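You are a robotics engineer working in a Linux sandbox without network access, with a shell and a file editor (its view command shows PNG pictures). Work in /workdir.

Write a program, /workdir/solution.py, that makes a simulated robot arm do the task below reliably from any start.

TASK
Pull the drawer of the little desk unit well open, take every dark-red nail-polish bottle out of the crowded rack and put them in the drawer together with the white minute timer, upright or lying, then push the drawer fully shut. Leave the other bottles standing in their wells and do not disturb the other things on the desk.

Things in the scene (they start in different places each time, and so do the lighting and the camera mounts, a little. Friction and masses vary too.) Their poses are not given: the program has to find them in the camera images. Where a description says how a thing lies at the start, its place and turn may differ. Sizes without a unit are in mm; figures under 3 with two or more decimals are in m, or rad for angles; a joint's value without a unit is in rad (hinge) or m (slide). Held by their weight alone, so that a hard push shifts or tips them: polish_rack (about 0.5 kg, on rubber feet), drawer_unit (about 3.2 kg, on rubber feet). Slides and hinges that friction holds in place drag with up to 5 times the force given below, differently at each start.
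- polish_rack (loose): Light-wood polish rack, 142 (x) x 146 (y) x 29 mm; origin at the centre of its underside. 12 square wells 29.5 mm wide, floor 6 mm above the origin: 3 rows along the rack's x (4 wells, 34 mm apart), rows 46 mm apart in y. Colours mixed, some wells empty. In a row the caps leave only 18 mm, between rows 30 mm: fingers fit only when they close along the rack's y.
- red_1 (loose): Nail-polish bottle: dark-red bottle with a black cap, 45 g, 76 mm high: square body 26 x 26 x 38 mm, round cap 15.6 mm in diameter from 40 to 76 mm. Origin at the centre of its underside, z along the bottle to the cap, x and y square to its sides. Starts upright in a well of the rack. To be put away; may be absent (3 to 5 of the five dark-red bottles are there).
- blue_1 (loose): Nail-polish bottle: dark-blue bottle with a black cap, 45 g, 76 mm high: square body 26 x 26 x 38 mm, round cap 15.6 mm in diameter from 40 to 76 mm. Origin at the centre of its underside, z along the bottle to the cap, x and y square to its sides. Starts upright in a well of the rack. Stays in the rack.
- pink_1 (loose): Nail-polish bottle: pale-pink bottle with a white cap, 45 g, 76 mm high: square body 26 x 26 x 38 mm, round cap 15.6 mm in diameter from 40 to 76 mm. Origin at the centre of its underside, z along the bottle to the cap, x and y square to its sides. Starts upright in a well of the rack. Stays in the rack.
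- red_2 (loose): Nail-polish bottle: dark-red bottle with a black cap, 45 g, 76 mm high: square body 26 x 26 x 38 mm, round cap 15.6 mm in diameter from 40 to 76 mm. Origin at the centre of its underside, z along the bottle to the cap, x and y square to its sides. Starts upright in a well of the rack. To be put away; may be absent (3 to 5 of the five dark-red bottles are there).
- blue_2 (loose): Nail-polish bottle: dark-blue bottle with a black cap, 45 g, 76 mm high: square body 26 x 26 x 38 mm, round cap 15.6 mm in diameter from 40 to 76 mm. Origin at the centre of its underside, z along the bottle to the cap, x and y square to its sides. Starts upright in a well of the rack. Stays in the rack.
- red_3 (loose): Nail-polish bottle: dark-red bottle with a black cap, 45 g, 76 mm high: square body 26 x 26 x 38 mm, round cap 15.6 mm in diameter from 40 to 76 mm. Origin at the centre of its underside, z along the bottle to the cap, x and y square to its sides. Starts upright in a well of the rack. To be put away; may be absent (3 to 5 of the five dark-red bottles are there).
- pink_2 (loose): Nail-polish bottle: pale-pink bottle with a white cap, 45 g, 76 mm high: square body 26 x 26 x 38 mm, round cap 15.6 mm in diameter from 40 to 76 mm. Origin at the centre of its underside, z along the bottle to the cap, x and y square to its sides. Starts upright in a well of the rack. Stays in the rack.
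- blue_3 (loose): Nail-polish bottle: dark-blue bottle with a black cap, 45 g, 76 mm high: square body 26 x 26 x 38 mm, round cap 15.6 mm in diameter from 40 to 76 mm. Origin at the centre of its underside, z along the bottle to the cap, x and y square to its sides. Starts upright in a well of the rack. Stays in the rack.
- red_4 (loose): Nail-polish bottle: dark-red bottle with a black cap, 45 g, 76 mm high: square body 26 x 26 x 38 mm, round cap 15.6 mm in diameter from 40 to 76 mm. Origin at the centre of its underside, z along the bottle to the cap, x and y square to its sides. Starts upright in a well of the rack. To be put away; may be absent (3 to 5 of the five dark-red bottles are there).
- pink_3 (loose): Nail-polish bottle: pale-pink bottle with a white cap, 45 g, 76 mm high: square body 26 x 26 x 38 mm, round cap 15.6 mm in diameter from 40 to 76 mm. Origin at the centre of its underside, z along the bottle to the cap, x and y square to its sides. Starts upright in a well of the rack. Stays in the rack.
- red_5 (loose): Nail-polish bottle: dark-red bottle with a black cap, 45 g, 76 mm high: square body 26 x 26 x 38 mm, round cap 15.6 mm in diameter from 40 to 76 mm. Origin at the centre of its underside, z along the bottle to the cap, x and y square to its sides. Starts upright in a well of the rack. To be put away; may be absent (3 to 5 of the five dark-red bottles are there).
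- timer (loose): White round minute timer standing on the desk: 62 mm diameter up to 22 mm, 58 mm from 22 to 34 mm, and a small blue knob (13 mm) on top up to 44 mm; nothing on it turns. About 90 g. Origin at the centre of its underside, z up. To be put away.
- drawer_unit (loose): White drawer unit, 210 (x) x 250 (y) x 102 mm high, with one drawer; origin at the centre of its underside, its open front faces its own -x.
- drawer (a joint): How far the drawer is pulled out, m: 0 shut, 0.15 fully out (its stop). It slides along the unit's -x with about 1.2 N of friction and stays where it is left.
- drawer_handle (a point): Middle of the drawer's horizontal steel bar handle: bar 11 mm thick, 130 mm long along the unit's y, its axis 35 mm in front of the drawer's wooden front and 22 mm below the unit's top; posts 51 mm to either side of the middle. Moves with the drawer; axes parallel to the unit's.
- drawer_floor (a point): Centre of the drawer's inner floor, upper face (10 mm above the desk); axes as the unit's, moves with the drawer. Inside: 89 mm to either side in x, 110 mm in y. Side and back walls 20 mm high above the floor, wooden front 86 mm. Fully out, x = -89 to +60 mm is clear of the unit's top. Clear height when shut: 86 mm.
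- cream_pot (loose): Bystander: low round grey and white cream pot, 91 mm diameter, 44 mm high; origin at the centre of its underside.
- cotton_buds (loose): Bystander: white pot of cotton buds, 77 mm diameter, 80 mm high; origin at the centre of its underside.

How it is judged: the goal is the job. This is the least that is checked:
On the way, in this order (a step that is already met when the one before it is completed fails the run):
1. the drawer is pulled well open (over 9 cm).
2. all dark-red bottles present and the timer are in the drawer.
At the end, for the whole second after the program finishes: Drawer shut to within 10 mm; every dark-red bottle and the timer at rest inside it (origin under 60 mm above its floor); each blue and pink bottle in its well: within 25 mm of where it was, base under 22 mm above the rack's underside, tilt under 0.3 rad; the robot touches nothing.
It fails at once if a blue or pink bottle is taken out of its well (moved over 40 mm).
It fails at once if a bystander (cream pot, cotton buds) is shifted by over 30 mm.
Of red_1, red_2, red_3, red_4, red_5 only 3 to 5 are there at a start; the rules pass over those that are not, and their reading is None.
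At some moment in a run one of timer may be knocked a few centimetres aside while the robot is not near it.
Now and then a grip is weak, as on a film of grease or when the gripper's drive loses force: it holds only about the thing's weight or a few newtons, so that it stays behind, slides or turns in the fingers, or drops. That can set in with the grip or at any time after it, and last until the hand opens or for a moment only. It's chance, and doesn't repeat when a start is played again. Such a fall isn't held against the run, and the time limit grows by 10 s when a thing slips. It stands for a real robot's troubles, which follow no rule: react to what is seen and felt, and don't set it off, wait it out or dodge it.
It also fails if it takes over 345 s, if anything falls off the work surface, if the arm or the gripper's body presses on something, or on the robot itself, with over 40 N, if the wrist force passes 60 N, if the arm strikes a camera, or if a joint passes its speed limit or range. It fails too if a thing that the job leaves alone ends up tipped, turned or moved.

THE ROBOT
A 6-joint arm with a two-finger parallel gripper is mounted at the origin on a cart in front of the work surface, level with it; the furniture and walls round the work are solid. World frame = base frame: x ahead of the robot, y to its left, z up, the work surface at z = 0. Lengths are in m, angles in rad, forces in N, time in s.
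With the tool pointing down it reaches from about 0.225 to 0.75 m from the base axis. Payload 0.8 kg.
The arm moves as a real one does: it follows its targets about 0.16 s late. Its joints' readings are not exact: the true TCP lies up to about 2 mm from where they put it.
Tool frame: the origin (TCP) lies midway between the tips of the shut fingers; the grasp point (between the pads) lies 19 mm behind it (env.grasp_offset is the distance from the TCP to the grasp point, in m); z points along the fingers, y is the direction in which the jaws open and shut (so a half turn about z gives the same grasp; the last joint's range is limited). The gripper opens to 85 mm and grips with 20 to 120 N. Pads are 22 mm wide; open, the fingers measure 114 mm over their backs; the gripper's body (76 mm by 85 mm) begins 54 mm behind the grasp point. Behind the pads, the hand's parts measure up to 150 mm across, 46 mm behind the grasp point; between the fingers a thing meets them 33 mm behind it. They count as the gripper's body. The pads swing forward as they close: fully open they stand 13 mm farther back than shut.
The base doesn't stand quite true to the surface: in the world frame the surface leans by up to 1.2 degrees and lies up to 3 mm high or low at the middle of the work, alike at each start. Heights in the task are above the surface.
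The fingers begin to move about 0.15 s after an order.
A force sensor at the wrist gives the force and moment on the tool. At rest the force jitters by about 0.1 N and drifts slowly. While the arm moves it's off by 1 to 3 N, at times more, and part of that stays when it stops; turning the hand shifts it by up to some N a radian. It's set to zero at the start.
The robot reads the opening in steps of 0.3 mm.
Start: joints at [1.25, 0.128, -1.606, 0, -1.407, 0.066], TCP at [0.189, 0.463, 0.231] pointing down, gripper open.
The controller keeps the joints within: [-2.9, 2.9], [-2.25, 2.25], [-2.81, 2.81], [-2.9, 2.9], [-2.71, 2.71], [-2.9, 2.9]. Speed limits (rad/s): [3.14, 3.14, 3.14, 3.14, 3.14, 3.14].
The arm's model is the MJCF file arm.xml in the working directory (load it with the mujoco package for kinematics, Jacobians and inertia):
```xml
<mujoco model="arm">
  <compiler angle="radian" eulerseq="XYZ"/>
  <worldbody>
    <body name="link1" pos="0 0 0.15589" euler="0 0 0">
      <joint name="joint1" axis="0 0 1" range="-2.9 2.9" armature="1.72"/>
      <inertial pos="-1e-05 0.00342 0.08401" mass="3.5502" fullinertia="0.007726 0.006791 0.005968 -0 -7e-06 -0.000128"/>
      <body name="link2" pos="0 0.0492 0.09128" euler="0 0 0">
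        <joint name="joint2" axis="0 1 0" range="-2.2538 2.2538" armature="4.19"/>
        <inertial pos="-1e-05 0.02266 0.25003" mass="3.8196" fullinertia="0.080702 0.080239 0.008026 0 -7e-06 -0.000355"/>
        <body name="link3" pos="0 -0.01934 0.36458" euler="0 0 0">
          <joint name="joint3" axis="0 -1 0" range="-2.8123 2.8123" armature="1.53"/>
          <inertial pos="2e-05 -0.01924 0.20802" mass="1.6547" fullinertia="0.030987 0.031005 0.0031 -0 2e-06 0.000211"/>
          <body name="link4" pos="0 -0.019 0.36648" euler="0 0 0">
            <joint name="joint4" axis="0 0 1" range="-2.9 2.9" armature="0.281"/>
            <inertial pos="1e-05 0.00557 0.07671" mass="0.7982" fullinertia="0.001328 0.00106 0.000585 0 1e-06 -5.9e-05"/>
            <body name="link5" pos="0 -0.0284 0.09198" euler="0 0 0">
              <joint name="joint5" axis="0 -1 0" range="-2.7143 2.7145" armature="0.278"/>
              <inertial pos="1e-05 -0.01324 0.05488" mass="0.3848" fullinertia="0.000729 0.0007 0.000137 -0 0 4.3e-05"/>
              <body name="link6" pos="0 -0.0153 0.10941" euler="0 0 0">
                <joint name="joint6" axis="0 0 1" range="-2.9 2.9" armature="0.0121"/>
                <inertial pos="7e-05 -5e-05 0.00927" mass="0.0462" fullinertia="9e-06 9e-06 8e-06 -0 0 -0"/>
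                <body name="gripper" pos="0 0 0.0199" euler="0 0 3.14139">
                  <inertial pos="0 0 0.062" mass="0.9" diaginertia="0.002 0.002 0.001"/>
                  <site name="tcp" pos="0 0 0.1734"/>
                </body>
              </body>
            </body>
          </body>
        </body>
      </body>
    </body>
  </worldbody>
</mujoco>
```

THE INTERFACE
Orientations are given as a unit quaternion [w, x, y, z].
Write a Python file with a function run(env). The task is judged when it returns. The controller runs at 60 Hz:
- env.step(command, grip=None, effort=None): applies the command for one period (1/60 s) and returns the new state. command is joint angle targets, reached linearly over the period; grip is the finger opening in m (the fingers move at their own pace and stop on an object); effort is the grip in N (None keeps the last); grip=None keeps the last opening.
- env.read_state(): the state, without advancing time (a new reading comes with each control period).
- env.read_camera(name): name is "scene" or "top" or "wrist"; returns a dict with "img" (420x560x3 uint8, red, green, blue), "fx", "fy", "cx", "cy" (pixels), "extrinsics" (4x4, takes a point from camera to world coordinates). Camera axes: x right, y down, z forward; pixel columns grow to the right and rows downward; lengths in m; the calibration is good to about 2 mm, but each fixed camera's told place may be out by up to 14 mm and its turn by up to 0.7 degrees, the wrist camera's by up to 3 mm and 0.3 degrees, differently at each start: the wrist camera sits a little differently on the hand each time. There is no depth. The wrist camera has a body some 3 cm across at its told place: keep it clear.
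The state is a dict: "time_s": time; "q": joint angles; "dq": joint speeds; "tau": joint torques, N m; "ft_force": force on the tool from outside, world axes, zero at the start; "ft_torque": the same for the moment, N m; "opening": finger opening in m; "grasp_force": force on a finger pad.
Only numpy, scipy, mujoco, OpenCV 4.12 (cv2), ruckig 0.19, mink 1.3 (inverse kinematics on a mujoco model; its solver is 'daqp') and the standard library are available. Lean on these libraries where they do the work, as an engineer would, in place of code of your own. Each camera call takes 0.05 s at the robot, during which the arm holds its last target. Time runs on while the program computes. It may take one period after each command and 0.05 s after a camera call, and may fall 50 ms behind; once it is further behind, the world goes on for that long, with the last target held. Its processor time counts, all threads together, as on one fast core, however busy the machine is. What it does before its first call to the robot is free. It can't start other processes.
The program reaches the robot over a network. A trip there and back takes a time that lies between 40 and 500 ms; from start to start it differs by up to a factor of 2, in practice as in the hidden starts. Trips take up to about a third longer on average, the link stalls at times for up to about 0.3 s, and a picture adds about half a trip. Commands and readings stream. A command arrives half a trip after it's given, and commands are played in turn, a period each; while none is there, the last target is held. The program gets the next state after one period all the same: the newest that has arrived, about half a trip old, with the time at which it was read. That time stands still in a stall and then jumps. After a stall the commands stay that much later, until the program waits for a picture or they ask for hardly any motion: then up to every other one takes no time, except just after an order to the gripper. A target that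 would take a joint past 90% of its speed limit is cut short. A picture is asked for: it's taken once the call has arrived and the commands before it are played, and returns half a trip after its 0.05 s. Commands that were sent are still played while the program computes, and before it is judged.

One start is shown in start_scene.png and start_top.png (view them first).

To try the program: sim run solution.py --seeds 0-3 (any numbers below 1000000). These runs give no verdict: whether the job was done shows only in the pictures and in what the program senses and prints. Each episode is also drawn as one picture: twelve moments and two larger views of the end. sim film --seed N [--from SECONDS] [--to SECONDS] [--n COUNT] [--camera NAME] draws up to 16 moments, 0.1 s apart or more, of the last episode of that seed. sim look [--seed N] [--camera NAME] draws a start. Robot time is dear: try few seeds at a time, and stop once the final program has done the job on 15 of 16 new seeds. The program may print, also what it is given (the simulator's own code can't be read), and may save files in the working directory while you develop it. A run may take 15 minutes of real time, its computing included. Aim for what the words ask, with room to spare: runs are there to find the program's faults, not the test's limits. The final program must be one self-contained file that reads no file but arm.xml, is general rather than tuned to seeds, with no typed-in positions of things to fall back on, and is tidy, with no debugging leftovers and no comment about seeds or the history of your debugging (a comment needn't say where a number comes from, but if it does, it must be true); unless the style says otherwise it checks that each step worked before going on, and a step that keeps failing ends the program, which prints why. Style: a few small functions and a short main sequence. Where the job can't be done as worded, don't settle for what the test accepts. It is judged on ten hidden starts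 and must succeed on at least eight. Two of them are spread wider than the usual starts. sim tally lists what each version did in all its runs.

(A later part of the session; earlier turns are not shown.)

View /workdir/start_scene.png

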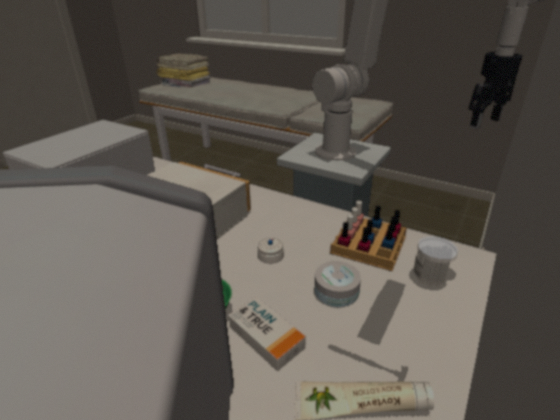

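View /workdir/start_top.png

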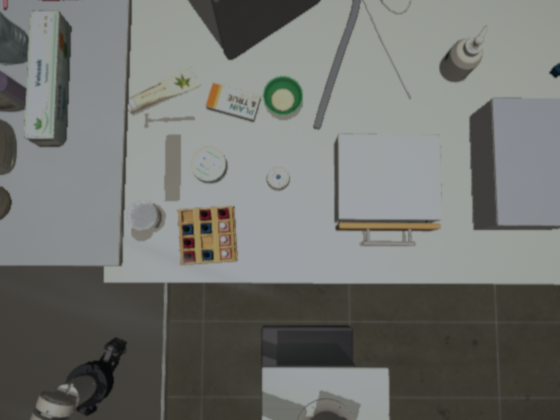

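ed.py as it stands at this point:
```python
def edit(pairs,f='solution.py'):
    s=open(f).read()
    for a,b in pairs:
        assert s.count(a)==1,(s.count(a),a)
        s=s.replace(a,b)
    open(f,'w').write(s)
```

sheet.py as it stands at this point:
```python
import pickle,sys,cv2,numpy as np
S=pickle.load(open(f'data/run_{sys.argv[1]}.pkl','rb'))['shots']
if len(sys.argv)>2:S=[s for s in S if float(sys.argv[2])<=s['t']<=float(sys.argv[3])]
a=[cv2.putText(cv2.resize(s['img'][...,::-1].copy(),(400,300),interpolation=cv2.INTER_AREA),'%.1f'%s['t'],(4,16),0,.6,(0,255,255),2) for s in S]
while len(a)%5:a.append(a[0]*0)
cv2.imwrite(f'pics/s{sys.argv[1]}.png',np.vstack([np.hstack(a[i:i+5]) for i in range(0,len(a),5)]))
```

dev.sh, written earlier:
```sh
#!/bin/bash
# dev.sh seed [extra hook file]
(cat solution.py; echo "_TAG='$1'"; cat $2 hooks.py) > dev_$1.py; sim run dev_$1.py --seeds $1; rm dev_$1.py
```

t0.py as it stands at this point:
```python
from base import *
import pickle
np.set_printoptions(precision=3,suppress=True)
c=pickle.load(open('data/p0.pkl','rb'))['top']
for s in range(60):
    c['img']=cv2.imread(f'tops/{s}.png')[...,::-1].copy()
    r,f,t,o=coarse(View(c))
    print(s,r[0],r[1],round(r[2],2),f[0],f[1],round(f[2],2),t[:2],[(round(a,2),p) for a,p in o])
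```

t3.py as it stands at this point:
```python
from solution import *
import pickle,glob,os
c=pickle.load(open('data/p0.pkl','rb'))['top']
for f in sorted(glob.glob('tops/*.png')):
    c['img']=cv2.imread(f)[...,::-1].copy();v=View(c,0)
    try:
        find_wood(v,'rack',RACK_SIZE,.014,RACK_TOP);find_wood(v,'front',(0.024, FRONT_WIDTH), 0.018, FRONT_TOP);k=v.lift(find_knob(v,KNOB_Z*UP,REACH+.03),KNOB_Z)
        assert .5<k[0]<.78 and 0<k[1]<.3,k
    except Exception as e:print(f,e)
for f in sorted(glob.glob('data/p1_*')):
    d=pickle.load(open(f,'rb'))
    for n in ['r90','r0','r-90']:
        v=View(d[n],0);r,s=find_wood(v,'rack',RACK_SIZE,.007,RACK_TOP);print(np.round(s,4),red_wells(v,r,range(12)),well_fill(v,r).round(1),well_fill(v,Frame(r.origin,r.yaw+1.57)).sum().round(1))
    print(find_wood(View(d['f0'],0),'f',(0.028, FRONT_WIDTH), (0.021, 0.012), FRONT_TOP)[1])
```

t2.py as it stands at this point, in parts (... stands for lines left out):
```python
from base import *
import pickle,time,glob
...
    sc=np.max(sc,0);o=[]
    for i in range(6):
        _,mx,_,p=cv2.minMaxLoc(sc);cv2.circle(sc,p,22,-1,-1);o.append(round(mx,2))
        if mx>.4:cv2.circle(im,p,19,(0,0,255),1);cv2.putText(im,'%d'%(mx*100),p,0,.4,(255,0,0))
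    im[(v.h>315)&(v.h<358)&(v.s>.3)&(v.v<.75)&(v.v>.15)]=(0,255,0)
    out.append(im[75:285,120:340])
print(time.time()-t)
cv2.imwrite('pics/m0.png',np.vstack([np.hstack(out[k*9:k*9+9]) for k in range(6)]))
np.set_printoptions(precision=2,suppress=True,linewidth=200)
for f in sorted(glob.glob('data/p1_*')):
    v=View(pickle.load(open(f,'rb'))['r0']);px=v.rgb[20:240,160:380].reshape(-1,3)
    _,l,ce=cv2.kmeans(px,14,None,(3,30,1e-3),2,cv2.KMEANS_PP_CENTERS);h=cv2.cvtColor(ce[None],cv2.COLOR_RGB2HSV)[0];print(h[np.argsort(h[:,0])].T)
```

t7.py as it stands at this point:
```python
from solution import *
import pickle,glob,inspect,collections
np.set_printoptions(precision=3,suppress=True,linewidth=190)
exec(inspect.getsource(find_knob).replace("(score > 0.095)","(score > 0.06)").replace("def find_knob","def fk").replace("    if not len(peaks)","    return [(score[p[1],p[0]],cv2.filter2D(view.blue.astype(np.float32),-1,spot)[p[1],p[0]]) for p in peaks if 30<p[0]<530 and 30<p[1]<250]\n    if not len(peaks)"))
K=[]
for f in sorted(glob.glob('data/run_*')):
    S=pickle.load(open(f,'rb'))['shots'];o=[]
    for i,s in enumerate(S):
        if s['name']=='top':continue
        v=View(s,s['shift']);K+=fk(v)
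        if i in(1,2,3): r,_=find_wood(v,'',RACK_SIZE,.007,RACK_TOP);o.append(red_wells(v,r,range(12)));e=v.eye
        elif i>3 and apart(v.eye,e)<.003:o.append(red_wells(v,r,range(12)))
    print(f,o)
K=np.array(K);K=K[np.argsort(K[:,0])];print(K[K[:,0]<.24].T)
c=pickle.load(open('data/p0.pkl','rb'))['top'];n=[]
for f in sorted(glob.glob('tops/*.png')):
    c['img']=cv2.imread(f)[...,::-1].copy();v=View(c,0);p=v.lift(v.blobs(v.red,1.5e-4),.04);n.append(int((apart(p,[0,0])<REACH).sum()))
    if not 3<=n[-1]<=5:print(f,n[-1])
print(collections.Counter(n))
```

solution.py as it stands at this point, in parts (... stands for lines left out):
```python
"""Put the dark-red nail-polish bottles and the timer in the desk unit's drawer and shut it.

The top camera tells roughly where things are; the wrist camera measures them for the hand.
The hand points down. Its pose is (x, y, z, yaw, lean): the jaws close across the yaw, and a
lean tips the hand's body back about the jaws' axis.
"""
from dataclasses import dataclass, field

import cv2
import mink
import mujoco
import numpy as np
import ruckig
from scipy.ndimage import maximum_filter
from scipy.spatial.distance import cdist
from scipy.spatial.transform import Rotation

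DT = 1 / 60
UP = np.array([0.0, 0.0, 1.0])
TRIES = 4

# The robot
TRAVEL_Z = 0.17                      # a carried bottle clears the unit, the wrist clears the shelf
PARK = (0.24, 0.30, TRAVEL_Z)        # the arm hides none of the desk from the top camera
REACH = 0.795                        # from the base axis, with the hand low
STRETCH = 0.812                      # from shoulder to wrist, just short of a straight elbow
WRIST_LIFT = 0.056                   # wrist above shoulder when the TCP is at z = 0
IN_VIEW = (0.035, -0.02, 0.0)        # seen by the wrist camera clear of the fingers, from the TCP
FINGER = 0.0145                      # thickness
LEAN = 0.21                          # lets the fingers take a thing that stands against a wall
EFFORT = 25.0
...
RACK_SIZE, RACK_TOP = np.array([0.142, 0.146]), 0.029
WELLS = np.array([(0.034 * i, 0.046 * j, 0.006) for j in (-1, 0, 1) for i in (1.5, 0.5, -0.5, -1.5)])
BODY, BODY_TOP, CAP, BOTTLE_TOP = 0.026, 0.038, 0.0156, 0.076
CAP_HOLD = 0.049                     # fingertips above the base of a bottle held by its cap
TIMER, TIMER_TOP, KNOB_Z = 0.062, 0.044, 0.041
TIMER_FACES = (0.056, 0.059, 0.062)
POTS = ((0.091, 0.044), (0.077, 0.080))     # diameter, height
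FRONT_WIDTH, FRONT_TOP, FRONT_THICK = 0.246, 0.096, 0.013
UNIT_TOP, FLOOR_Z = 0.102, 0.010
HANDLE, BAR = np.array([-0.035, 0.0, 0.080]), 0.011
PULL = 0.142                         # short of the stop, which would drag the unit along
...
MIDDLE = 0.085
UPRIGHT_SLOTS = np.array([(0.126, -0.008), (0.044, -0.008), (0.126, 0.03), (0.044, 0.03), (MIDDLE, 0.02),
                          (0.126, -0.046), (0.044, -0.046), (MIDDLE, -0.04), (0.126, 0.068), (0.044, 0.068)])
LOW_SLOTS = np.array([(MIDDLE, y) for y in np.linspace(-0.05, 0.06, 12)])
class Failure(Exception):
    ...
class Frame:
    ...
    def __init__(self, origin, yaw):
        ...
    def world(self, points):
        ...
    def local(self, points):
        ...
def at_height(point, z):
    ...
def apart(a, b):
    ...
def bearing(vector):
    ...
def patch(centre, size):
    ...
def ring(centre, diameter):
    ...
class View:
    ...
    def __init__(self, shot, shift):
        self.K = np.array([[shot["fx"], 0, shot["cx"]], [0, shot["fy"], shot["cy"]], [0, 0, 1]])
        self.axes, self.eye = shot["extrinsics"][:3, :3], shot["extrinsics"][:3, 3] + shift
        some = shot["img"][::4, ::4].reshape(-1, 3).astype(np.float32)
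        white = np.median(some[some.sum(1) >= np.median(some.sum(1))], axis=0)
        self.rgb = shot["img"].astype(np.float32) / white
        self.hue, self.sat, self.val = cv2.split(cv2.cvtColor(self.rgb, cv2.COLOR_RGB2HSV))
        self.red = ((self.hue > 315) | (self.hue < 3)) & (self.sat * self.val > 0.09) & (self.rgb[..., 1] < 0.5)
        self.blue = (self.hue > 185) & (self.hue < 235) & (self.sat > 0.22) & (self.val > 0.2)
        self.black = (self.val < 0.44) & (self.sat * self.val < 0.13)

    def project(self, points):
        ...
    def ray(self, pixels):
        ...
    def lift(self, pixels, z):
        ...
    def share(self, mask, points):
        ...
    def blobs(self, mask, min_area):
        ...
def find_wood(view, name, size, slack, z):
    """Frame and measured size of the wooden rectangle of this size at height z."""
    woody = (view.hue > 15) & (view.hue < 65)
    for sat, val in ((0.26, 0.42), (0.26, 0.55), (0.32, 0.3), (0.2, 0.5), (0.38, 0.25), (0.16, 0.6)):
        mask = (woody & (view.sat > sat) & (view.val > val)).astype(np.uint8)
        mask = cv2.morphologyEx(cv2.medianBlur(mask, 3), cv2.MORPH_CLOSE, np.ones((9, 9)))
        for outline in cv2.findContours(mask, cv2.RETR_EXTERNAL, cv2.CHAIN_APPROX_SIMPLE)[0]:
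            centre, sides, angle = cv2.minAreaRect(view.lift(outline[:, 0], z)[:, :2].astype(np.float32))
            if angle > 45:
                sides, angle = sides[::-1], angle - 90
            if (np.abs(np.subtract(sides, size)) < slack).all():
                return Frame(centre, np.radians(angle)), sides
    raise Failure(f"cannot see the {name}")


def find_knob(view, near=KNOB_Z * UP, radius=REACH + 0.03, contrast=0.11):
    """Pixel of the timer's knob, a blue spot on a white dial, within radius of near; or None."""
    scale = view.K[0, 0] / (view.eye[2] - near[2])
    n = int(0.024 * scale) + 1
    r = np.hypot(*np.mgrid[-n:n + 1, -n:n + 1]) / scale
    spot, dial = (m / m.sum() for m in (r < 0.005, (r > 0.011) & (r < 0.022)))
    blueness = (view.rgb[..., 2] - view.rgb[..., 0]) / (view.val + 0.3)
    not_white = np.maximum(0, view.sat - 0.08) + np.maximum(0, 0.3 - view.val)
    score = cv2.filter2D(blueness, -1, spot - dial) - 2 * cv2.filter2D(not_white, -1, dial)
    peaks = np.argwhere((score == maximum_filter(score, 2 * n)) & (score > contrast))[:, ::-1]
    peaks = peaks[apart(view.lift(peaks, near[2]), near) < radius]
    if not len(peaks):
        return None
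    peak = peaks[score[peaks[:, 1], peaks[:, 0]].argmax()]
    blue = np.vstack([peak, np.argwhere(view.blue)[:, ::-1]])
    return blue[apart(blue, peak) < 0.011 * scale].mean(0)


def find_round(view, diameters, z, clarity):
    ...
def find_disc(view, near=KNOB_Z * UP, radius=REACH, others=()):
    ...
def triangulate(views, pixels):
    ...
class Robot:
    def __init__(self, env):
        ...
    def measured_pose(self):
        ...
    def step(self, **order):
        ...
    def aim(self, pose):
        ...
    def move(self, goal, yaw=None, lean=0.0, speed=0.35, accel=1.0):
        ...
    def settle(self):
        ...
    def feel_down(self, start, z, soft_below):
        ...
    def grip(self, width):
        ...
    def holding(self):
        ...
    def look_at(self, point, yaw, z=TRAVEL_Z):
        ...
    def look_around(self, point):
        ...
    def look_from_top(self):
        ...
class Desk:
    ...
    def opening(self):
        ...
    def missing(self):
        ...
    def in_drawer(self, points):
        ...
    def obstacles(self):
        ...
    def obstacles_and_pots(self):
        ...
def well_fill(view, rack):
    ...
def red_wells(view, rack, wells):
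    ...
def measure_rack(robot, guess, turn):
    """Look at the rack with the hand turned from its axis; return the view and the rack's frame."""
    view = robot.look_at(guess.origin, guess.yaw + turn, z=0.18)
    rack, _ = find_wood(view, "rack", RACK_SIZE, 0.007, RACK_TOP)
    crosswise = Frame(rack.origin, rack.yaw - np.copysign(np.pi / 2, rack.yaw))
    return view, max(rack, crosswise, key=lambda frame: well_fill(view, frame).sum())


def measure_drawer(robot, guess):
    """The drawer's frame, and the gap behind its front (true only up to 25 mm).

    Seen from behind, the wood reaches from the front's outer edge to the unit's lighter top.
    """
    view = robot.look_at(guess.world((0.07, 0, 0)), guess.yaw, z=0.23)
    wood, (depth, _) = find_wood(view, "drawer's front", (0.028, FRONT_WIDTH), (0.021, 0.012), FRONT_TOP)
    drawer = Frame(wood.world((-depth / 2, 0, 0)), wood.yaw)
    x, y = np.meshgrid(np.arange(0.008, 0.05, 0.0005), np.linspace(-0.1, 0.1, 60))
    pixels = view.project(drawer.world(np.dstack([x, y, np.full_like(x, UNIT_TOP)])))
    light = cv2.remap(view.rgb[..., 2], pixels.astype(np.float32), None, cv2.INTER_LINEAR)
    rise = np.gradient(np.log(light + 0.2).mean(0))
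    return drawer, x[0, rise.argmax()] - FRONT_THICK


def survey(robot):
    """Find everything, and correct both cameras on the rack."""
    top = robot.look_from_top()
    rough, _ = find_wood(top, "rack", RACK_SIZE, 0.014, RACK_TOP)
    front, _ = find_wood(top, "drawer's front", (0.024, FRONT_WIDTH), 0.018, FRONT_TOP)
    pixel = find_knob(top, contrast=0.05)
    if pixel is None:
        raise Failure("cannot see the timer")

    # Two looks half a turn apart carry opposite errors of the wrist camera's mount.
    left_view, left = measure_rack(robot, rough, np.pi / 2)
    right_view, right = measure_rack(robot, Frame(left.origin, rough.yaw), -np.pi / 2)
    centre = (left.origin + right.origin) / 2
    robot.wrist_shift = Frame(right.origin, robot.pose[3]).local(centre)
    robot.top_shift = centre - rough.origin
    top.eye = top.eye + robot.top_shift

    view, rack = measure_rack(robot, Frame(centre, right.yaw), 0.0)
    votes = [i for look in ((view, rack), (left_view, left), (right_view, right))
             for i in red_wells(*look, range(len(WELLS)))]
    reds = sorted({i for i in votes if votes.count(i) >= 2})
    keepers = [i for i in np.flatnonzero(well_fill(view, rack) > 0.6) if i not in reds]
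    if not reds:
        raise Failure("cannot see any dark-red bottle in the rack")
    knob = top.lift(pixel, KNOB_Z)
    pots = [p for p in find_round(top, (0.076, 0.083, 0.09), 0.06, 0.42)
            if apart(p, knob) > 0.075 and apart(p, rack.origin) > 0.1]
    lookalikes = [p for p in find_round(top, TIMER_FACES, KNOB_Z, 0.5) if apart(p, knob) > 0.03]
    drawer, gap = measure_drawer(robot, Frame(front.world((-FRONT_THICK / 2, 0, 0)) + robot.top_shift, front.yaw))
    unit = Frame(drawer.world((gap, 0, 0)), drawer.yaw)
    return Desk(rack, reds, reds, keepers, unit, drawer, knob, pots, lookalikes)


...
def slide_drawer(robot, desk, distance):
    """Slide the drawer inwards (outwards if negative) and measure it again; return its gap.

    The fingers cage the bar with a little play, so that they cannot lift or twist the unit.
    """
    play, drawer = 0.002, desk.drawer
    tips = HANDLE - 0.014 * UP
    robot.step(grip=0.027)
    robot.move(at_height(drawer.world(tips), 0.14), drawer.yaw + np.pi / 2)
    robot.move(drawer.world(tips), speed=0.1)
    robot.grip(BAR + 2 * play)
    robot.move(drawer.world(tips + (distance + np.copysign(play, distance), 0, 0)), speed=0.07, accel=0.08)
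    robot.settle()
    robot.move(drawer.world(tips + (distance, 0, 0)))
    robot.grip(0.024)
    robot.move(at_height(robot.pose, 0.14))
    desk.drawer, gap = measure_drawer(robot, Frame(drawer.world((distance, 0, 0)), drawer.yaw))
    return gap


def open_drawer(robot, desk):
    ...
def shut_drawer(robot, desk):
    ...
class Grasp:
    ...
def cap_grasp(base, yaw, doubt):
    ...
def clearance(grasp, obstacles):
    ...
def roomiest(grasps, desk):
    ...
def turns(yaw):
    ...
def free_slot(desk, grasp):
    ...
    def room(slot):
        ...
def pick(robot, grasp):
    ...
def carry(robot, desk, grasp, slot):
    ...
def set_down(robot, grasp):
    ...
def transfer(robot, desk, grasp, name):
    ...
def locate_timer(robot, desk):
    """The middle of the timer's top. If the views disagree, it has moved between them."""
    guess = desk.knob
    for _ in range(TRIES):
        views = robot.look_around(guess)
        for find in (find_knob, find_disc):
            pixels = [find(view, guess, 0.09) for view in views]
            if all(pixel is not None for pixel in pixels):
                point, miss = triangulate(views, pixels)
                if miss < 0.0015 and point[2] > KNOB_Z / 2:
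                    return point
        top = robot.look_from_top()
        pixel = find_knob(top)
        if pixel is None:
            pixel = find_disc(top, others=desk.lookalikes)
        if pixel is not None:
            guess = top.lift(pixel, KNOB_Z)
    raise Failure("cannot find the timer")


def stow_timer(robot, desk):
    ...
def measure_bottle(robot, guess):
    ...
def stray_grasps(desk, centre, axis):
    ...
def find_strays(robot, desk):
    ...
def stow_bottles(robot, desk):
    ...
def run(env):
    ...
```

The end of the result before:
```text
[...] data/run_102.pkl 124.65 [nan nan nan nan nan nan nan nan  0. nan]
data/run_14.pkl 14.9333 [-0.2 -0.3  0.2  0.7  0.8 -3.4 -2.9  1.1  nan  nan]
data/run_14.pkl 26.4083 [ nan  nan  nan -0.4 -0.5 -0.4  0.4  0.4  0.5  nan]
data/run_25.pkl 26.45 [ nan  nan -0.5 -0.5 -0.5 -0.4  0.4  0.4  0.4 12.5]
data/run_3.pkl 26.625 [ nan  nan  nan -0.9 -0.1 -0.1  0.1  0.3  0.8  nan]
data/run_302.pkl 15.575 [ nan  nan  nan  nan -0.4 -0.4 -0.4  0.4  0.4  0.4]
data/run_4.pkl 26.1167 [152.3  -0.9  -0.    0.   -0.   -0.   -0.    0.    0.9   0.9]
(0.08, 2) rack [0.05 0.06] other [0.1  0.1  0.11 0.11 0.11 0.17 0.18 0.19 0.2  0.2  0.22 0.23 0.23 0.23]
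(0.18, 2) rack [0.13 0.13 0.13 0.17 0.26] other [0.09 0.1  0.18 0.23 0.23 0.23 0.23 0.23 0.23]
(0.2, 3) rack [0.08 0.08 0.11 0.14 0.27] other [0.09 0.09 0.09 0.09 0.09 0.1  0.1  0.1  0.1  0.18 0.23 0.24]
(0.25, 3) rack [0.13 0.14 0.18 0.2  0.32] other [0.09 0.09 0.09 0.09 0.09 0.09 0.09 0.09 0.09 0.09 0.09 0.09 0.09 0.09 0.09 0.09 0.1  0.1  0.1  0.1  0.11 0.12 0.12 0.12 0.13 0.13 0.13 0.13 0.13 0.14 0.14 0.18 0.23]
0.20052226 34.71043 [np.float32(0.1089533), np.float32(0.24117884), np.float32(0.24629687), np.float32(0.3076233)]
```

```bash
cd /workdir; cat > t10.py <<'E'
exec(open('t9.py').read().split("R={}")[0])
c=pickle.load(open('data/p0.pkl','rb'))['top'];R={}
for f in sorted(glob.glob('tops/*.png')):
    c['img']=cv2.imread(f)[...,::-1].copy();v=View(c,0);k=find_knob(v,contrast=.05)
    for key in [(.08,2),(.15,3),(.18,3),(.2,3)]:
        p,s=sc(v,KNOB_Z,*key);t=apart(p,k)<4;m=apart(v.lift(p,.04),[0,0])<.825;R.setdefault(key,[]).append((s[t].max(initial=0),s[m&~t].max(initial=0)))
for k,o in R.items():o=np.array(o);print(k,np.sort(o[:,0])[:5],np.sort(o[:,1])[-5:],np.sort(o[:,0]-o[:,1])[:5])
s=pickle.load(open('data/run_102.pkl','rb'))['shots'][4];v=View(s,0);a=[s['img']]
for sat,val in ((.26,.42),(.26,.55)):
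    im=s['img'].copy();im[(v.hue>15)&(v.hue<65)&(v.sat>sat)&(v.val>val)]=(0,255,0);a.append(im)
cv2.imwrite('pics/m0.png',np.hstack(a)[...,::-1])
E
python3 t10.py
```

View /workdir/pics/m0.png

```text
(0.08, 2) [0.12 0.14 0.15 0.16 0.16] [0.11 0.11 0.11 0.12 0.12] [0.05 0.06 0.09 0.09 0.09]
(0.15, 3) [0.12 0.14 0.16 0.16 0.16] [0.12 0.12 0.12 0.12 0.12] [0.06 0.07 0.07 0.08 0.08]
(0.18, 3) [0.12 0.14 0.16 0.16 0.16] [0.12 0.12 0.12 0.12 0.12] [0.05 0.07 0.07 0.07 0.08]
(0.2, 3) [0.12 0.14 0.16 0.16 0.16] [0.12 0.12 0.12 0.12 0.12] [0.04 0.06 0.06 0.07 0.07]
```

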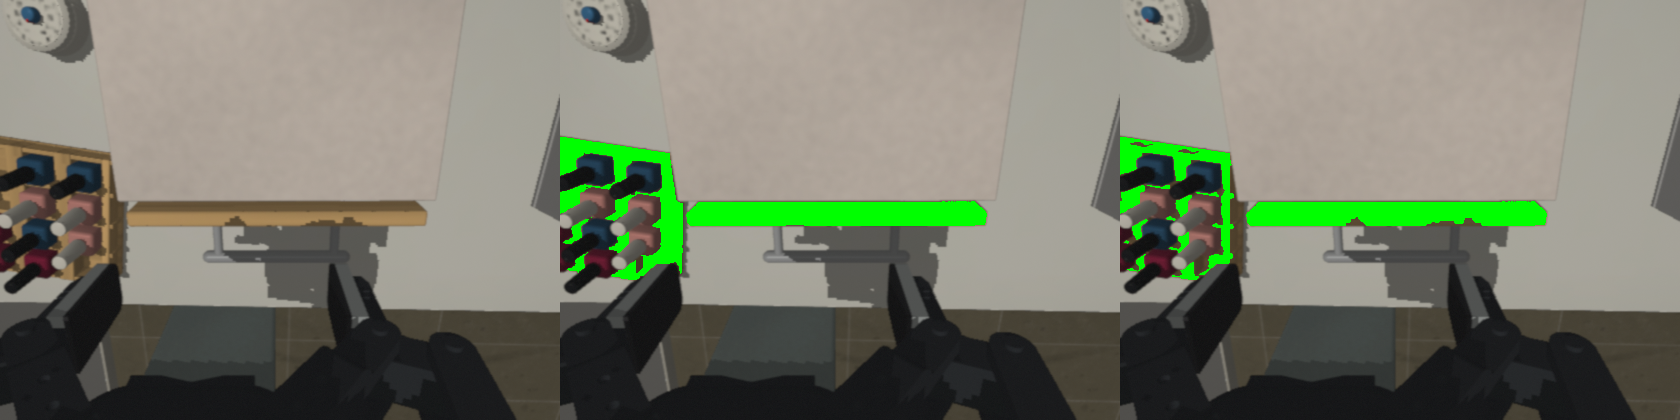

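```bash
cd /workdir; python3 - <<'E'
from ed import edit
edit([("contrast=0.11):","contrast=0.13):"),("view.sat - 0.08)","view.sat - 0.19)"),("- 2 * cv2.filter2D(not_white","- 3 * cv2.filter2D(not_white"),
("""    blue = np.vstack([peak, np.argwhere(view.blue)[:, ::-1]])
    return blue[apart(blue, peak) < 0.011 * scale].mean(0)
""","""    around = (peak + np.argwhere(r < 0.011) - n).clip(0, np.array(score.shape[::-1]) - 1)
    blue = blueness[around[:, 1], around[:, 0]]
    return around[blue >= np.percentile(blue, (50, 90)).mean()].mean(0)
"""),
("        self.blue = (self.hue > 185) & (self.hue < 235) & (self.sat > 0.22) & (self.val > 0.2)\n",""),
("point[2] > KNOB_Z / 2:","point[2] > 0.012:      # a round shadow has no height"),
("in ((0.26, 0.42), (0.26, 0.55), (0.32, 0.3), (0.2, 0.5), (0.38, 0.25), (0.16, 0.6)):","in product((0.27, 0.33, 0.21, 0.38, 0.16), (0.42, 0.55, 0.28, 0.68)):"),
("from dataclasses import dataclass, field\n","from dataclasses import dataclass, field\nfrom itertools import product\n"),
('''of this size at height z."""''','''of this size at height z.

    The light varies, so colour thresholds are tried until an outline has the right size.
    """'''),
("def measure_drawer(robot, guess):","def measure_drawer(robot, guess, rack):"),
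('''lighter top.
    """
    view = robot.look_at(guess.world((0.07, 0, 0))''','''lighter top.
    Seen from the rack's side, the rack's wood does not run into it.
    """
    side = np.copysign(0.065, guess.local(rack.origin)[1])
    view = robot.look_at(guess.world((0.07, side, 0))'''),
("    drawer, gap = measure_drawer(robot, Frame(front.world((-FRONT_THICK / 2, 0, 0)) + robot.top_shift, front.yaw))","    face = Frame(front.world((-FRONT_THICK / 2, 0, 0)) + robot.top_shift, front.yaw)\n    drawer, gap = measure_drawer(robot, face, rack)"),
("(distance, 0, 0)), drawer.yaw))","(distance, 0, 0)), drawer.yaw), desk.rack)"),
])
E
cat > t11.py <<'E'
from solution import *
import pickle,glob
np.set_printoptions(precision=4,suppress=True)
for f in sorted(glob.glob('data/run_*')):
    S=pickle.load(open(f,'rb'))['shots'];V=[View(s,s['shift']) for s in S];o=[]
    for i in range(6,len(V)-2):
        a,b,c=V[i:i+3]
        if abs(apart(a.eye,b.eye)-.1)<.003 and abs(apart(b.eye,c.eye)-.05)<.003:
            g=c.lift([271,143],KNOB_Z);p=[find_knob(v,g,.09) for v in (a,b,c)]
            o.append([x is not None for x in p] if any(x is None for x in p) else np.r_[triangulate([a,b,c],p)])
    print(f,*o)
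c=pickle.load(open('data/p0.pkl','rb'))['top']
for f in sorted(glob.glob('tops/*.png')):
    c['img']=cv2.imread(f)[...,::-1].copy();v=View(c,0)
    r,_=find_wood(v,'rack',RACK_SIZE,.014,RACK_TOP);w,_=find_wood(v,'front',(0.024, FRONT_WIDTH), 0.018, FRONT_TOP);k=v.lift(find_knob(v,contrast=.05),KNOB_Z)
    if not(.5<k[0]<.78 and 0<k[1]<.34 and .45<w.origin[0]<.68 and abs(w.yaw)<.2 and abs(r.yaw)<.4):print(f,k,w.origin,w.yaw,r.yaw)
E
python3 t11.py; echo "_PLAN={0:3.0,2:1.2,4:3.3}" > pl.py; (./dev.sh 302 > log_a.txt & ./dev.sh 102 "pl.py inj.py" > log_b.txt; wait); cat log_a.txt log_b.txt | grep -v 'True o'
```

```text
data/run_1.pkl
data/run_100.pkl [0.6746 0.072  0.0413 0.0007] [ 0.5137 -0.1988  0.0516  0.0006]
data/run_101.pkl [0.6015 0.1054 0.0394 0.0006] [ 0.4213 -0.1464  0.049   0.0008]
data/run_102.pkl [0.6702 0.0881 0.0364 0.0008] [ 0.464  -0.1694  0.0461  0.0008]
data/run_103.pkl [0.616  0.2218 0.0395 0.0006] [ 0.5406 -0.2181  0.0507  0.0006] [False, False, False]
data/run_14.pkl
data/run_23.pkl
data/run_25.pkl [0.7078 0.1203 0.0401 0.0007] [False, False, False] [0.5164 0.0726 0.037  0.0008] [ 0.4816 -0.1778  0.0497  0.0009] [False, False, False]
data/run_3.pkl [0.5789 0.1735 0.0379 0.0008] [False, False, False] [ 0.4526 -0.0673  0.0486  0.0007] [ 0.4527 -0.0674  0.0487  0.0006] [False, False, False]
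data/run_302.pkl [0.6541 0.1716 0.0402 0.0002] [0.6541 0.1716 0.0403 0.0002] [0.6541 0.1716 0.0401 0.0002] [0.6541 0.1716 0.0402 0.0002]
data/run_4.pkl [0.6389 0.175  0.0374 0.0007] [False, False, False] [ 0.5419 -0.1882  0.0488  0.0008] [False, False, False]
data/run_59.pkl
data/run_9.pkl [0.6997 0.1555 0.0427 0.0007] [False, False, False] [0.5283 0.1086 0.0406 0.0008] [ 0.5065 -0.1405  0.0527  0.0008] [False, False, False] [False, False, False] [ 0.5076 -0.1398  0.0528  0.0009]
seed 302: ran (190.64 s, 0.18 s of it while the program computed)
  peaks (forces smoothed over 0.04 s; joint_speed as a share of its limit): {'wrist_N': 10.87, 'joint_speed': 0.69}
  printed:
    15.4 survey reds[2, 3, 5, 7, 9] keep[1, 4, 6, 10, 11] knob[0.654 0.176 0.041] rackF(0.5005,0.2358,0.048) o=85.3 F[4. 4. 2.]
    26.7 slide_drawer 0.0285 o=24.0 F[5. 3. 3.]
    33.2 locate_timer [0.6541 0.1715 0.0403] o=24.0 F[3. 2. 2.]
    62.8 locate_timer [ 0.4721 -0.2804  0.0511] o=70.6 F[2. 2. 2.]
    153.3 carry False o=0.0 F[1. 1. 4.]
    153 s: missed or lost the bottle
    188.6 slide_drawer 0.001 o=24.0 F[7. 4. 5.]
    Done: drawer shut on the timer and all 5 red bottles.
    shifts [0.0028 0.0007 0.    ] [-0.014  0.01   0.   ]
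seed 302 drawn, picture: /workdir/pics/film_30_302.png
1 run
seed 102: ran (80.18 s, 1.24 s of it while the program computed)
  peaks (forces smoothed over 0.04 s; joint_speed as a share of its limit): {'wrist_N': 5.64, 'joint_speed': 0.57}
  printed:
    13.9 survey reds[7, 10, 11] keep[0, 1, 2, 4, 5, 6] knob[0.674 0.089 0.041] rackF(0.4864,0.1214,-0.126) o=85.3 F[2. 2. 2.]
    24.6 slide_drawer 0.0265 o=24.0 F[5. 2. 4.]
    29.9 locate_timer [0.6701 0.088  0.0367] o=24.0 F[2. 2. 2.]
    DROP at [0.46  0.014 0.108 0.029 0.   ]
    43.8 carry False o=0.0 F[3. 2. 2.]
    44 s: missed or lost the timer
    Gave up: cannot find the timer
    shifts [-0.0019  0.0002  0.    ] [-0.011 -0.01   0.   ]
seed 102 drawn, picture: /workdir/pics/film_29_102.png
1 run
```

```bash
cd /workdir; python3 sheet.py 102 44 72
```

View /workdir/pics/s102.png

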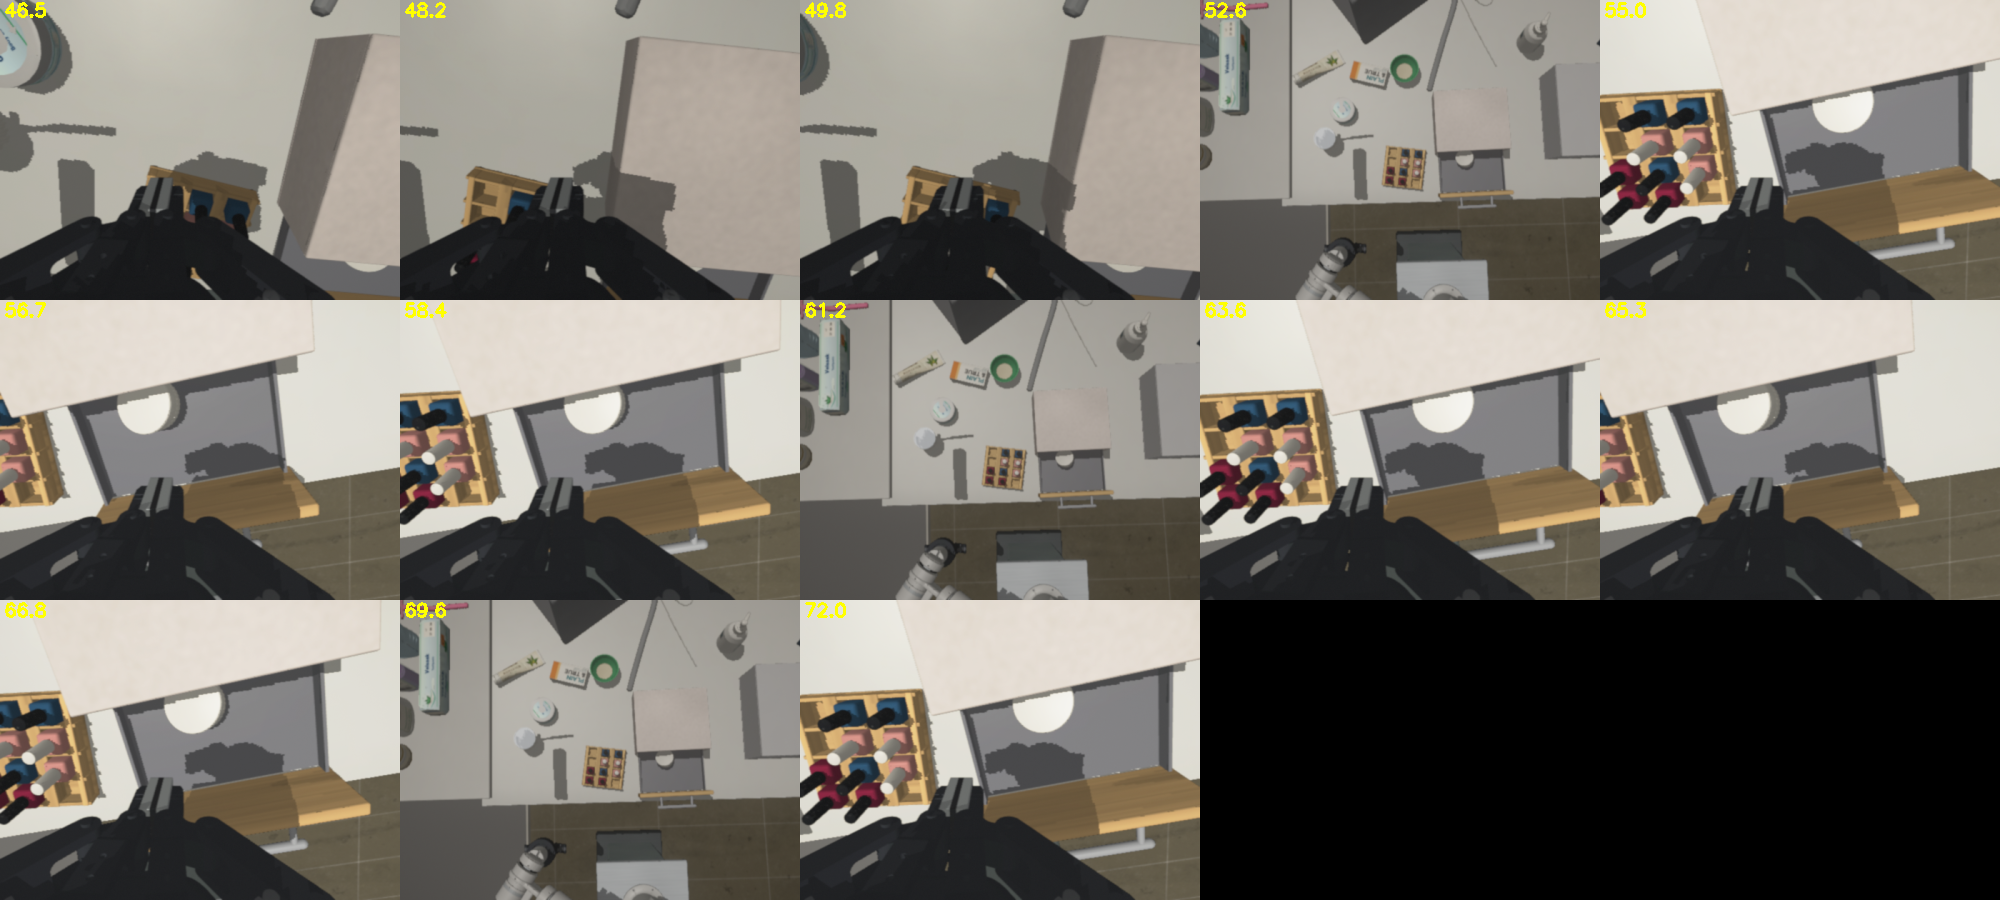

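```bash
cd /workdir; python3 - <<'E'
from ed import edit
edit([("miss < 0.0015","miss < 0.003"),
("""            guess = top.lift(pixel, KNOB_Z)
""","""            guess = top.lift(pixel, KNOB_Z)
            if desk.in_drawer(ring(guess, 0.02)):       # there the unit's top may hide it from the wrist
                return guess
"""),
('''"""The middle of the timer's top. If the views disagree, it has moved between them."""''','''"""The middle of the timer's top. Views that disagree are taken again: it may have been knocked."""'''),
("  # a carried bottle clears the unit, the wrist clears the shelf","  # the fingers clear the things, the wrist clears the shelf")])
E
awk 'length>120' solution.py; md5sum solution.py; ./dev.sh 102 "pl.py inj.py" | grep -v 'True o'; sim run solution.py --seeds 400-407 | grep -v drawn
```

```text
c1ae3f1252c6ecf33cc4bc26de415aec  solution.py
seed 102: ran (146.53 s, 0.35 s of it while the program computed)
  peaks (forces smoothed over 0.04 s; joint_speed as a share of its limit): {'wrist_N': 16.52, 'joint_speed': 0.7}
  printed:
    13.9 survey reds[7, 10, 11] keep[0, 1, 2, 4, 5, 6] knob[0.674 0.089 0.041] rackF(0.4864,0.1214,-0.126) o=85.3 F[2. 2. 2.]
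    24.8 slide_drawer 0.0265 o=24.0 F[5. 2. 4.]
    30.2 locate_timer [0.67   0.088  0.0362] o=24.0 F[3. 2. 2.]
    DROP at [0.46  0.014 0.108 0.029 0.   ]
    44.2 carry False o=0.0 F[4. 2. 3.]
    44 s: missed or lost the timer
    53.1 locate_timer [ 0.5132 -0.0935  0.041 ] o=0.0 F[3. 4. 2.]
    DROP at [ 0.475  0.165  0.151 -0.119  0.   ]
    78.2 carry False o=0.0 F[2. 2. 3.]
    78 s: missed or lost the bottle
    87.3 measure_bottle ([0.4771 0.2407 0.0108],[ 0.2549  0.9513 -0.1736]) o=0.0 F[2. 2. 2.]
    DROP at [ 0.424 -0.084  0.165  0.029  0.   ]
    127.4 set_down False o=9.1 F[1. 1. 1.]
    127 s: missed or lost the bottle
    144.7 slide_drawer 0.0 o=24.0 F[14.  5. 11.]
    Gave up: the drawer is shut, but 1 red bottle(s) could not be found
    shifts [-0.0019  0.0002  0.    ] [-0.011 -0.01   0.   ]
seed 102 drawn, picture: /workdir/pics/film_31_102.png
1 run
seed 400: ran (145.61 s, 0.16 s of it while the program computed)
  peaks (forces smoothed over 0.04 s; joint_speed as a share of its limit): {'wrist_N': 9.56, 'joint_speed': 0.68}
  printed:
    Done: drawer shut on the timer and all 3 red bottles.
seed 401: ran (151.31 s, 0.15 s of it while the program computed)
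  peaks (forces smoothed over 0.04 s; joint_speed as a share of its limit): {'wrist_N': 9.83, 'joint_speed': 0.69}
  printed:
    Done: drawer shut on the timer and all 3 red bottles.
seed 402: ran (169.97 s, 0.11 s of it while the program computed)
  peaks (forces smoothed over 0.04 s; joint_speed as a share of its limit): {'wrist_N': 8.75, 'joint_speed': 0.68}
  printed:
    Done: drawer shut on the timer and all 5 red bottles.
seed 403: ran (148.62 s, 0.24 s of it while the program computed)
  peaks (forces smoothed over 0.04 s; joint_speed as a share of its limit): {'wrist_N': 10.95, 'joint_speed': 0.72}
  printed:
    Done: drawer shut on the timer and all 3 red bottles.
seed 404: ran (174.44 s, 0.17 s of it while the program computed)
  peaks (forces smoothed over 0.04 s; joint_speed as a share of its limit): {'wrist_N': 12.35, 'joint_speed': 0.72}
  printed:
    Done: drawer shut on the timer and all 4 red bottles.
seed 405: ran (138.32 s, 0.19 s of it while the program computed)
  peaks (forces smoothed over 0.04 s; joint_speed as a share of its limit): {'wrist_N': 12.5, 'joint_speed': 0.69}
  printed:
    Done: drawer shut on the timer and all 3 red bottles.
seed 406: ran (132.08 s, 0.15 s of it while the program computed)
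  peaks (forces smoothed over 0.04 s; joint_speed as a share of its limit): {'wrist_N': 13.39, 'joint_speed': 0.7}
  printed:
    Done: drawer shut on the timer and all 3 red bottles.
seed 407: ran (174.0 s, 0.15 s of it while the program computed)
  peaks (forces smoothed over 0.04 s; joint_speed as a share of its limit): {'wrist_N': 12.85, 'joint_speed': 0.69}
  printed:
    Done: drawer shut on the timer and all 5 red bottles.
8 run
```

```bash
cd /workdir; python3 sheet.py 102 108 150; sim run solution.py --seeds 408-415 | grep -v drawn; sim tally | tail -2
```

View /workdir/pics/s102.png

```text
seed 408: ran (138.53 s, 0.15 s of it while the program computed)
  peaks (forces smoothed over 0.04 s; joint_speed as a share of its limit): {'wrist_N': 11.59, 'joint_speed': 0.71}
  printed:
    Done: drawer shut on the timer and all 3 red bottles.
seed 409: ran (147.83 s, 0.17 s of it while the program computed)
  peaks (forces smoothed over 0.04 s; joint_speed as a share of its limit): {'wrist_N': 10.87, 'joint_speed': 0.67}
  printed:
    Done: drawer shut on the timer and all 4 red bottles.
seed 410: ran (154.03 s, 0.46 s of it while the program computed)
  peaks (forces smoothed over 0.04 s; joint_speed as a share of its limit): {'wrist_N': 12.39, 'joint_speed': 0.66}
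  printed:
    Done: drawer shut on the timer and all 3 red bottles.
seed 411: ran (181.82 s, 0.07 s of it while the program computed)
  peaks (forces smoothed over 0.04 s; joint_speed as a share of its limit): {'wrist_N': 11.49, 'joint_speed': 0.71}
  printed:
    Done: drawer shut on the timer and all 5 red bottles.
seed 412: ran (158.66 s, 0.17 s of it while the program computed)
  peaks (forces smoothed over 0.04 s; joint_speed as a share of its limit): {'wrist_N': 9.35, 'joint_speed': 0.67}
  printed:
    76 s: missed or lost the bottle
    Done: drawer shut on the timer and all 3 red bottles.
seed 413: ran (172.1 s, 0.16 s of it while the program computed)
  peaks (forces smoothed over 0.04 s; joint_speed as a share of its limit): {'wrist_N': 10.36, 'joint_speed': 0.7}
  printed:
    Done: drawer shut on the timer and all 5 red bottles.
seed 414: ran (163.07 s, 0.23 s of it while the program computed)
  peaks (forces smoothed over 0.04 s; joint_speed as a share of its limit): {'wrist_N': 10.17, 'joint_speed': 0.66}
  printed:
    45 s: missed or lost the timer
    Done: drawer shut on the timer and all 3 red bottles.
seed 415: ran (133.01 s, 0.14 s of it while the program computed)
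  peaks (forces smoothed over 0.04 s; joint_speed as a share of its limit): {'wrist_N': 22.16, 'joint_speed': 0.69}
  printed:
    Done: drawer shut on the timer and all 3 red bottles.
8 run
version 24, dev_102.py: 1 runs, on seeds 102; peak wrist force 16 N, highest fall 78 mm, largest shift of a thing to be left alone 0 mm
version 25, solution.py as it stands: 16 runs, on seeds 400-415; peak wrist force 22 N, highest fall 6 mm, largest shift of a thing to be left alone 2 mm
```

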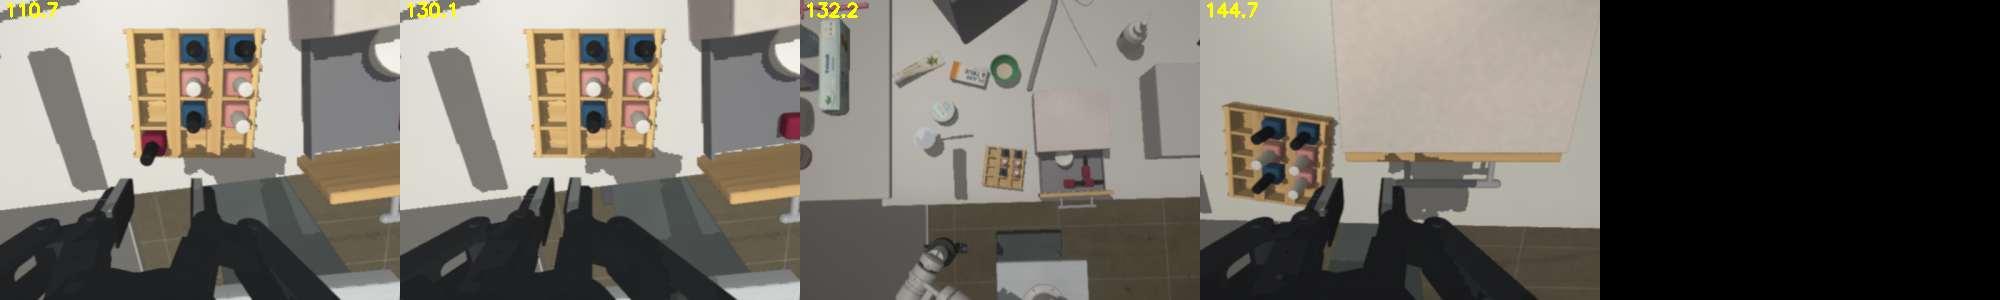

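```bash
cd /workdir; python3 -c "
import cv2,glob,numpy as np
a=[]
for s in range(400,416):
    im=cv2.imread(sorted(glob.glob(f'pics/film_*_{s}.png'))[-1]);t=im[760:1010,700:1180];w=cv2.resize(im[875:1000,0:600],(480,100))
    a.append(cv2.putText(np.vstack([t,w]),str(s),(4,20),0,.7,(0,0,255),2))
cv2.imwrite('pics/m0.png',np.vstack([np.hstack(a[i:i+4]) for i in range(0,16,4)]))"; md5sum solution.py; grep -niE 'seed|debug|pickle|open\(' solution.py
```

View /workdir/pics/m0.png

```text
c1ae3f1252c6ecf33cc4bc26de415aec  solution.py
```

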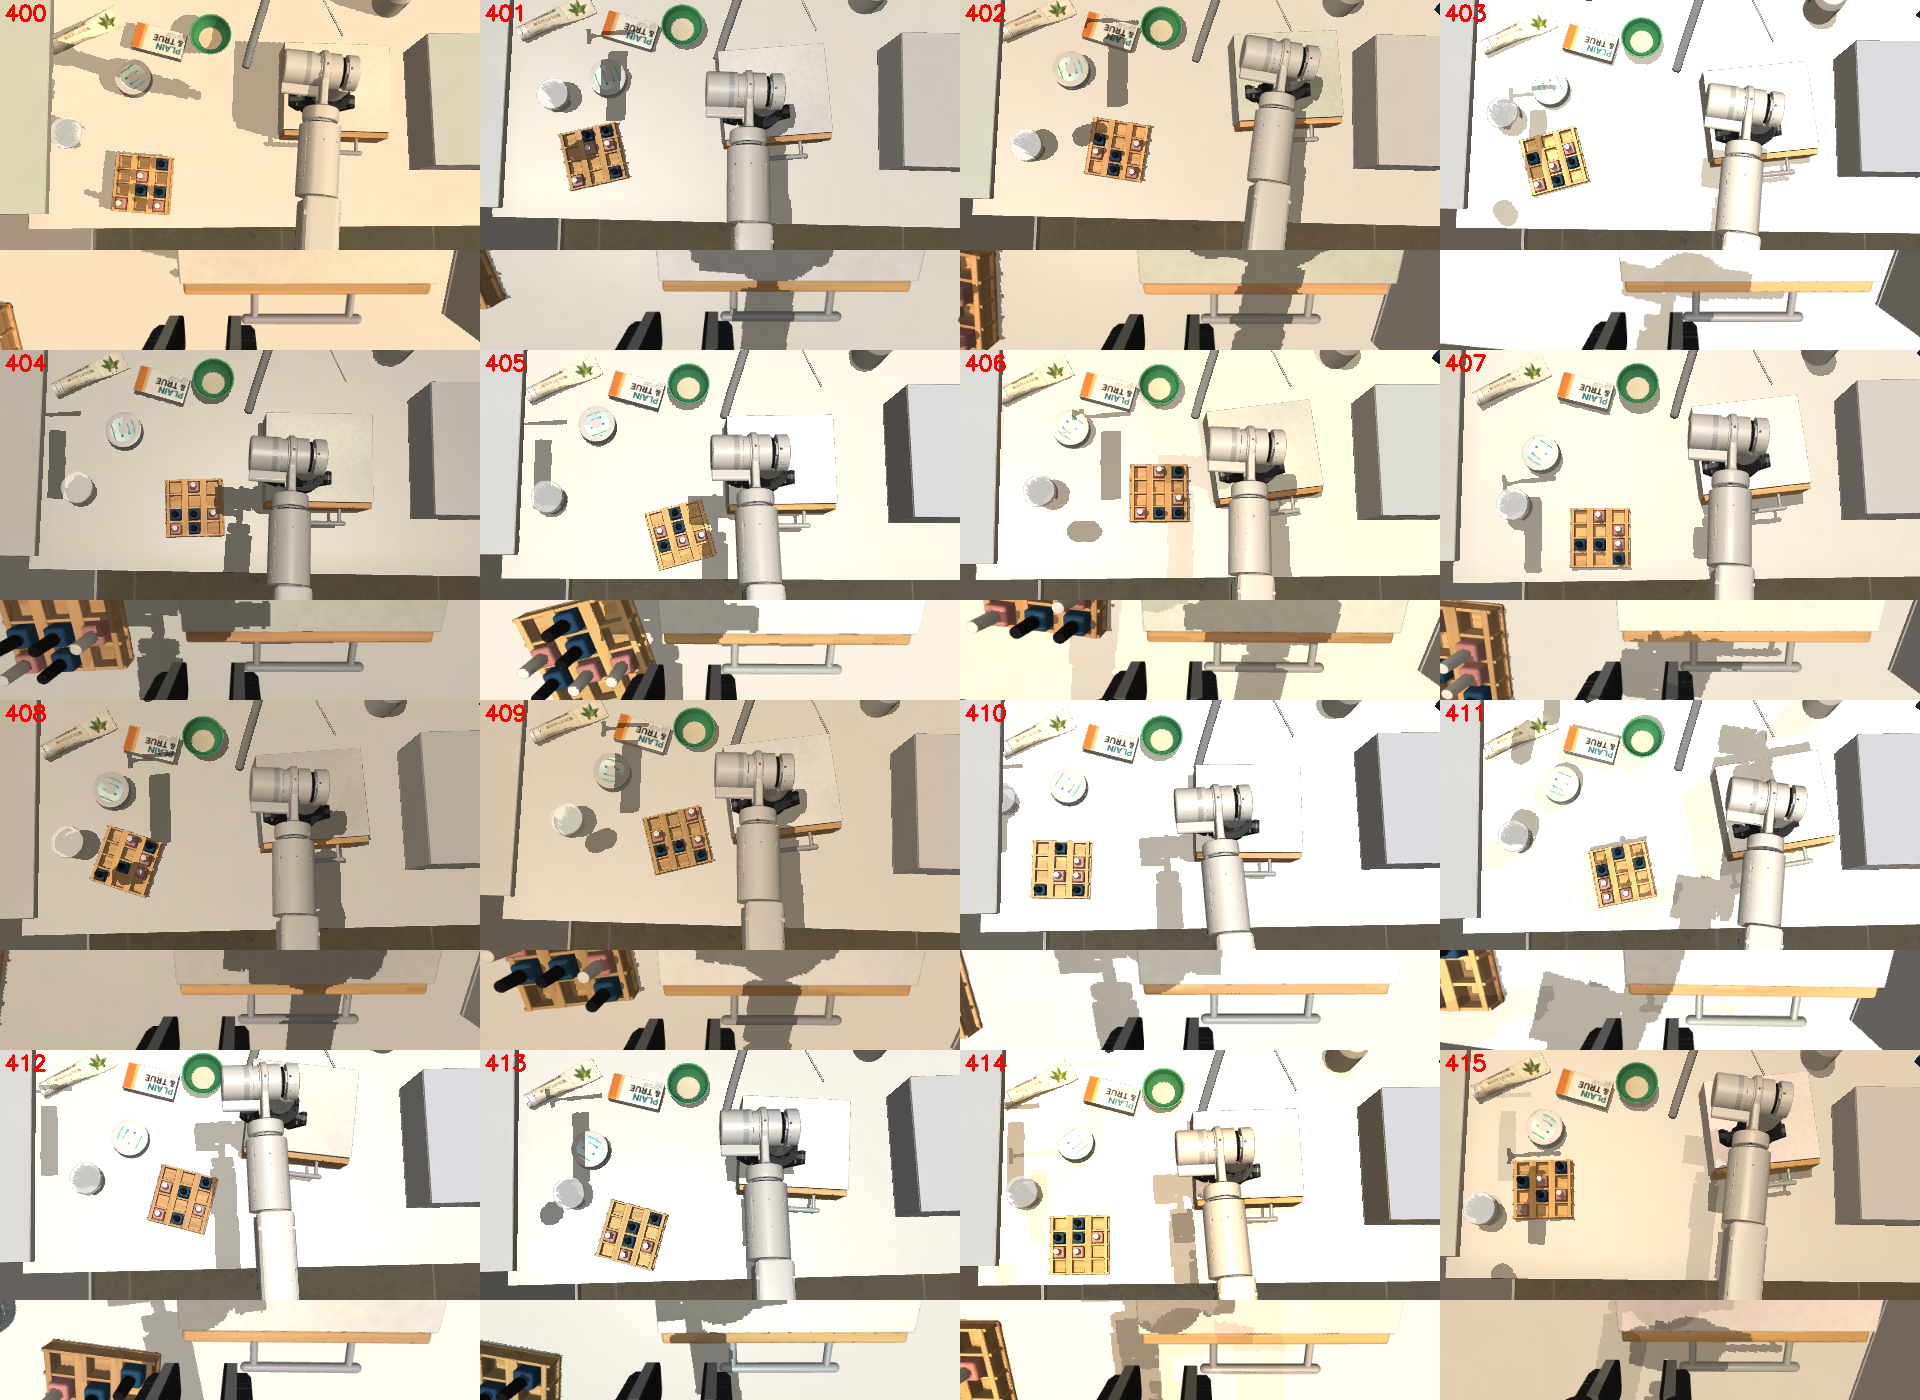

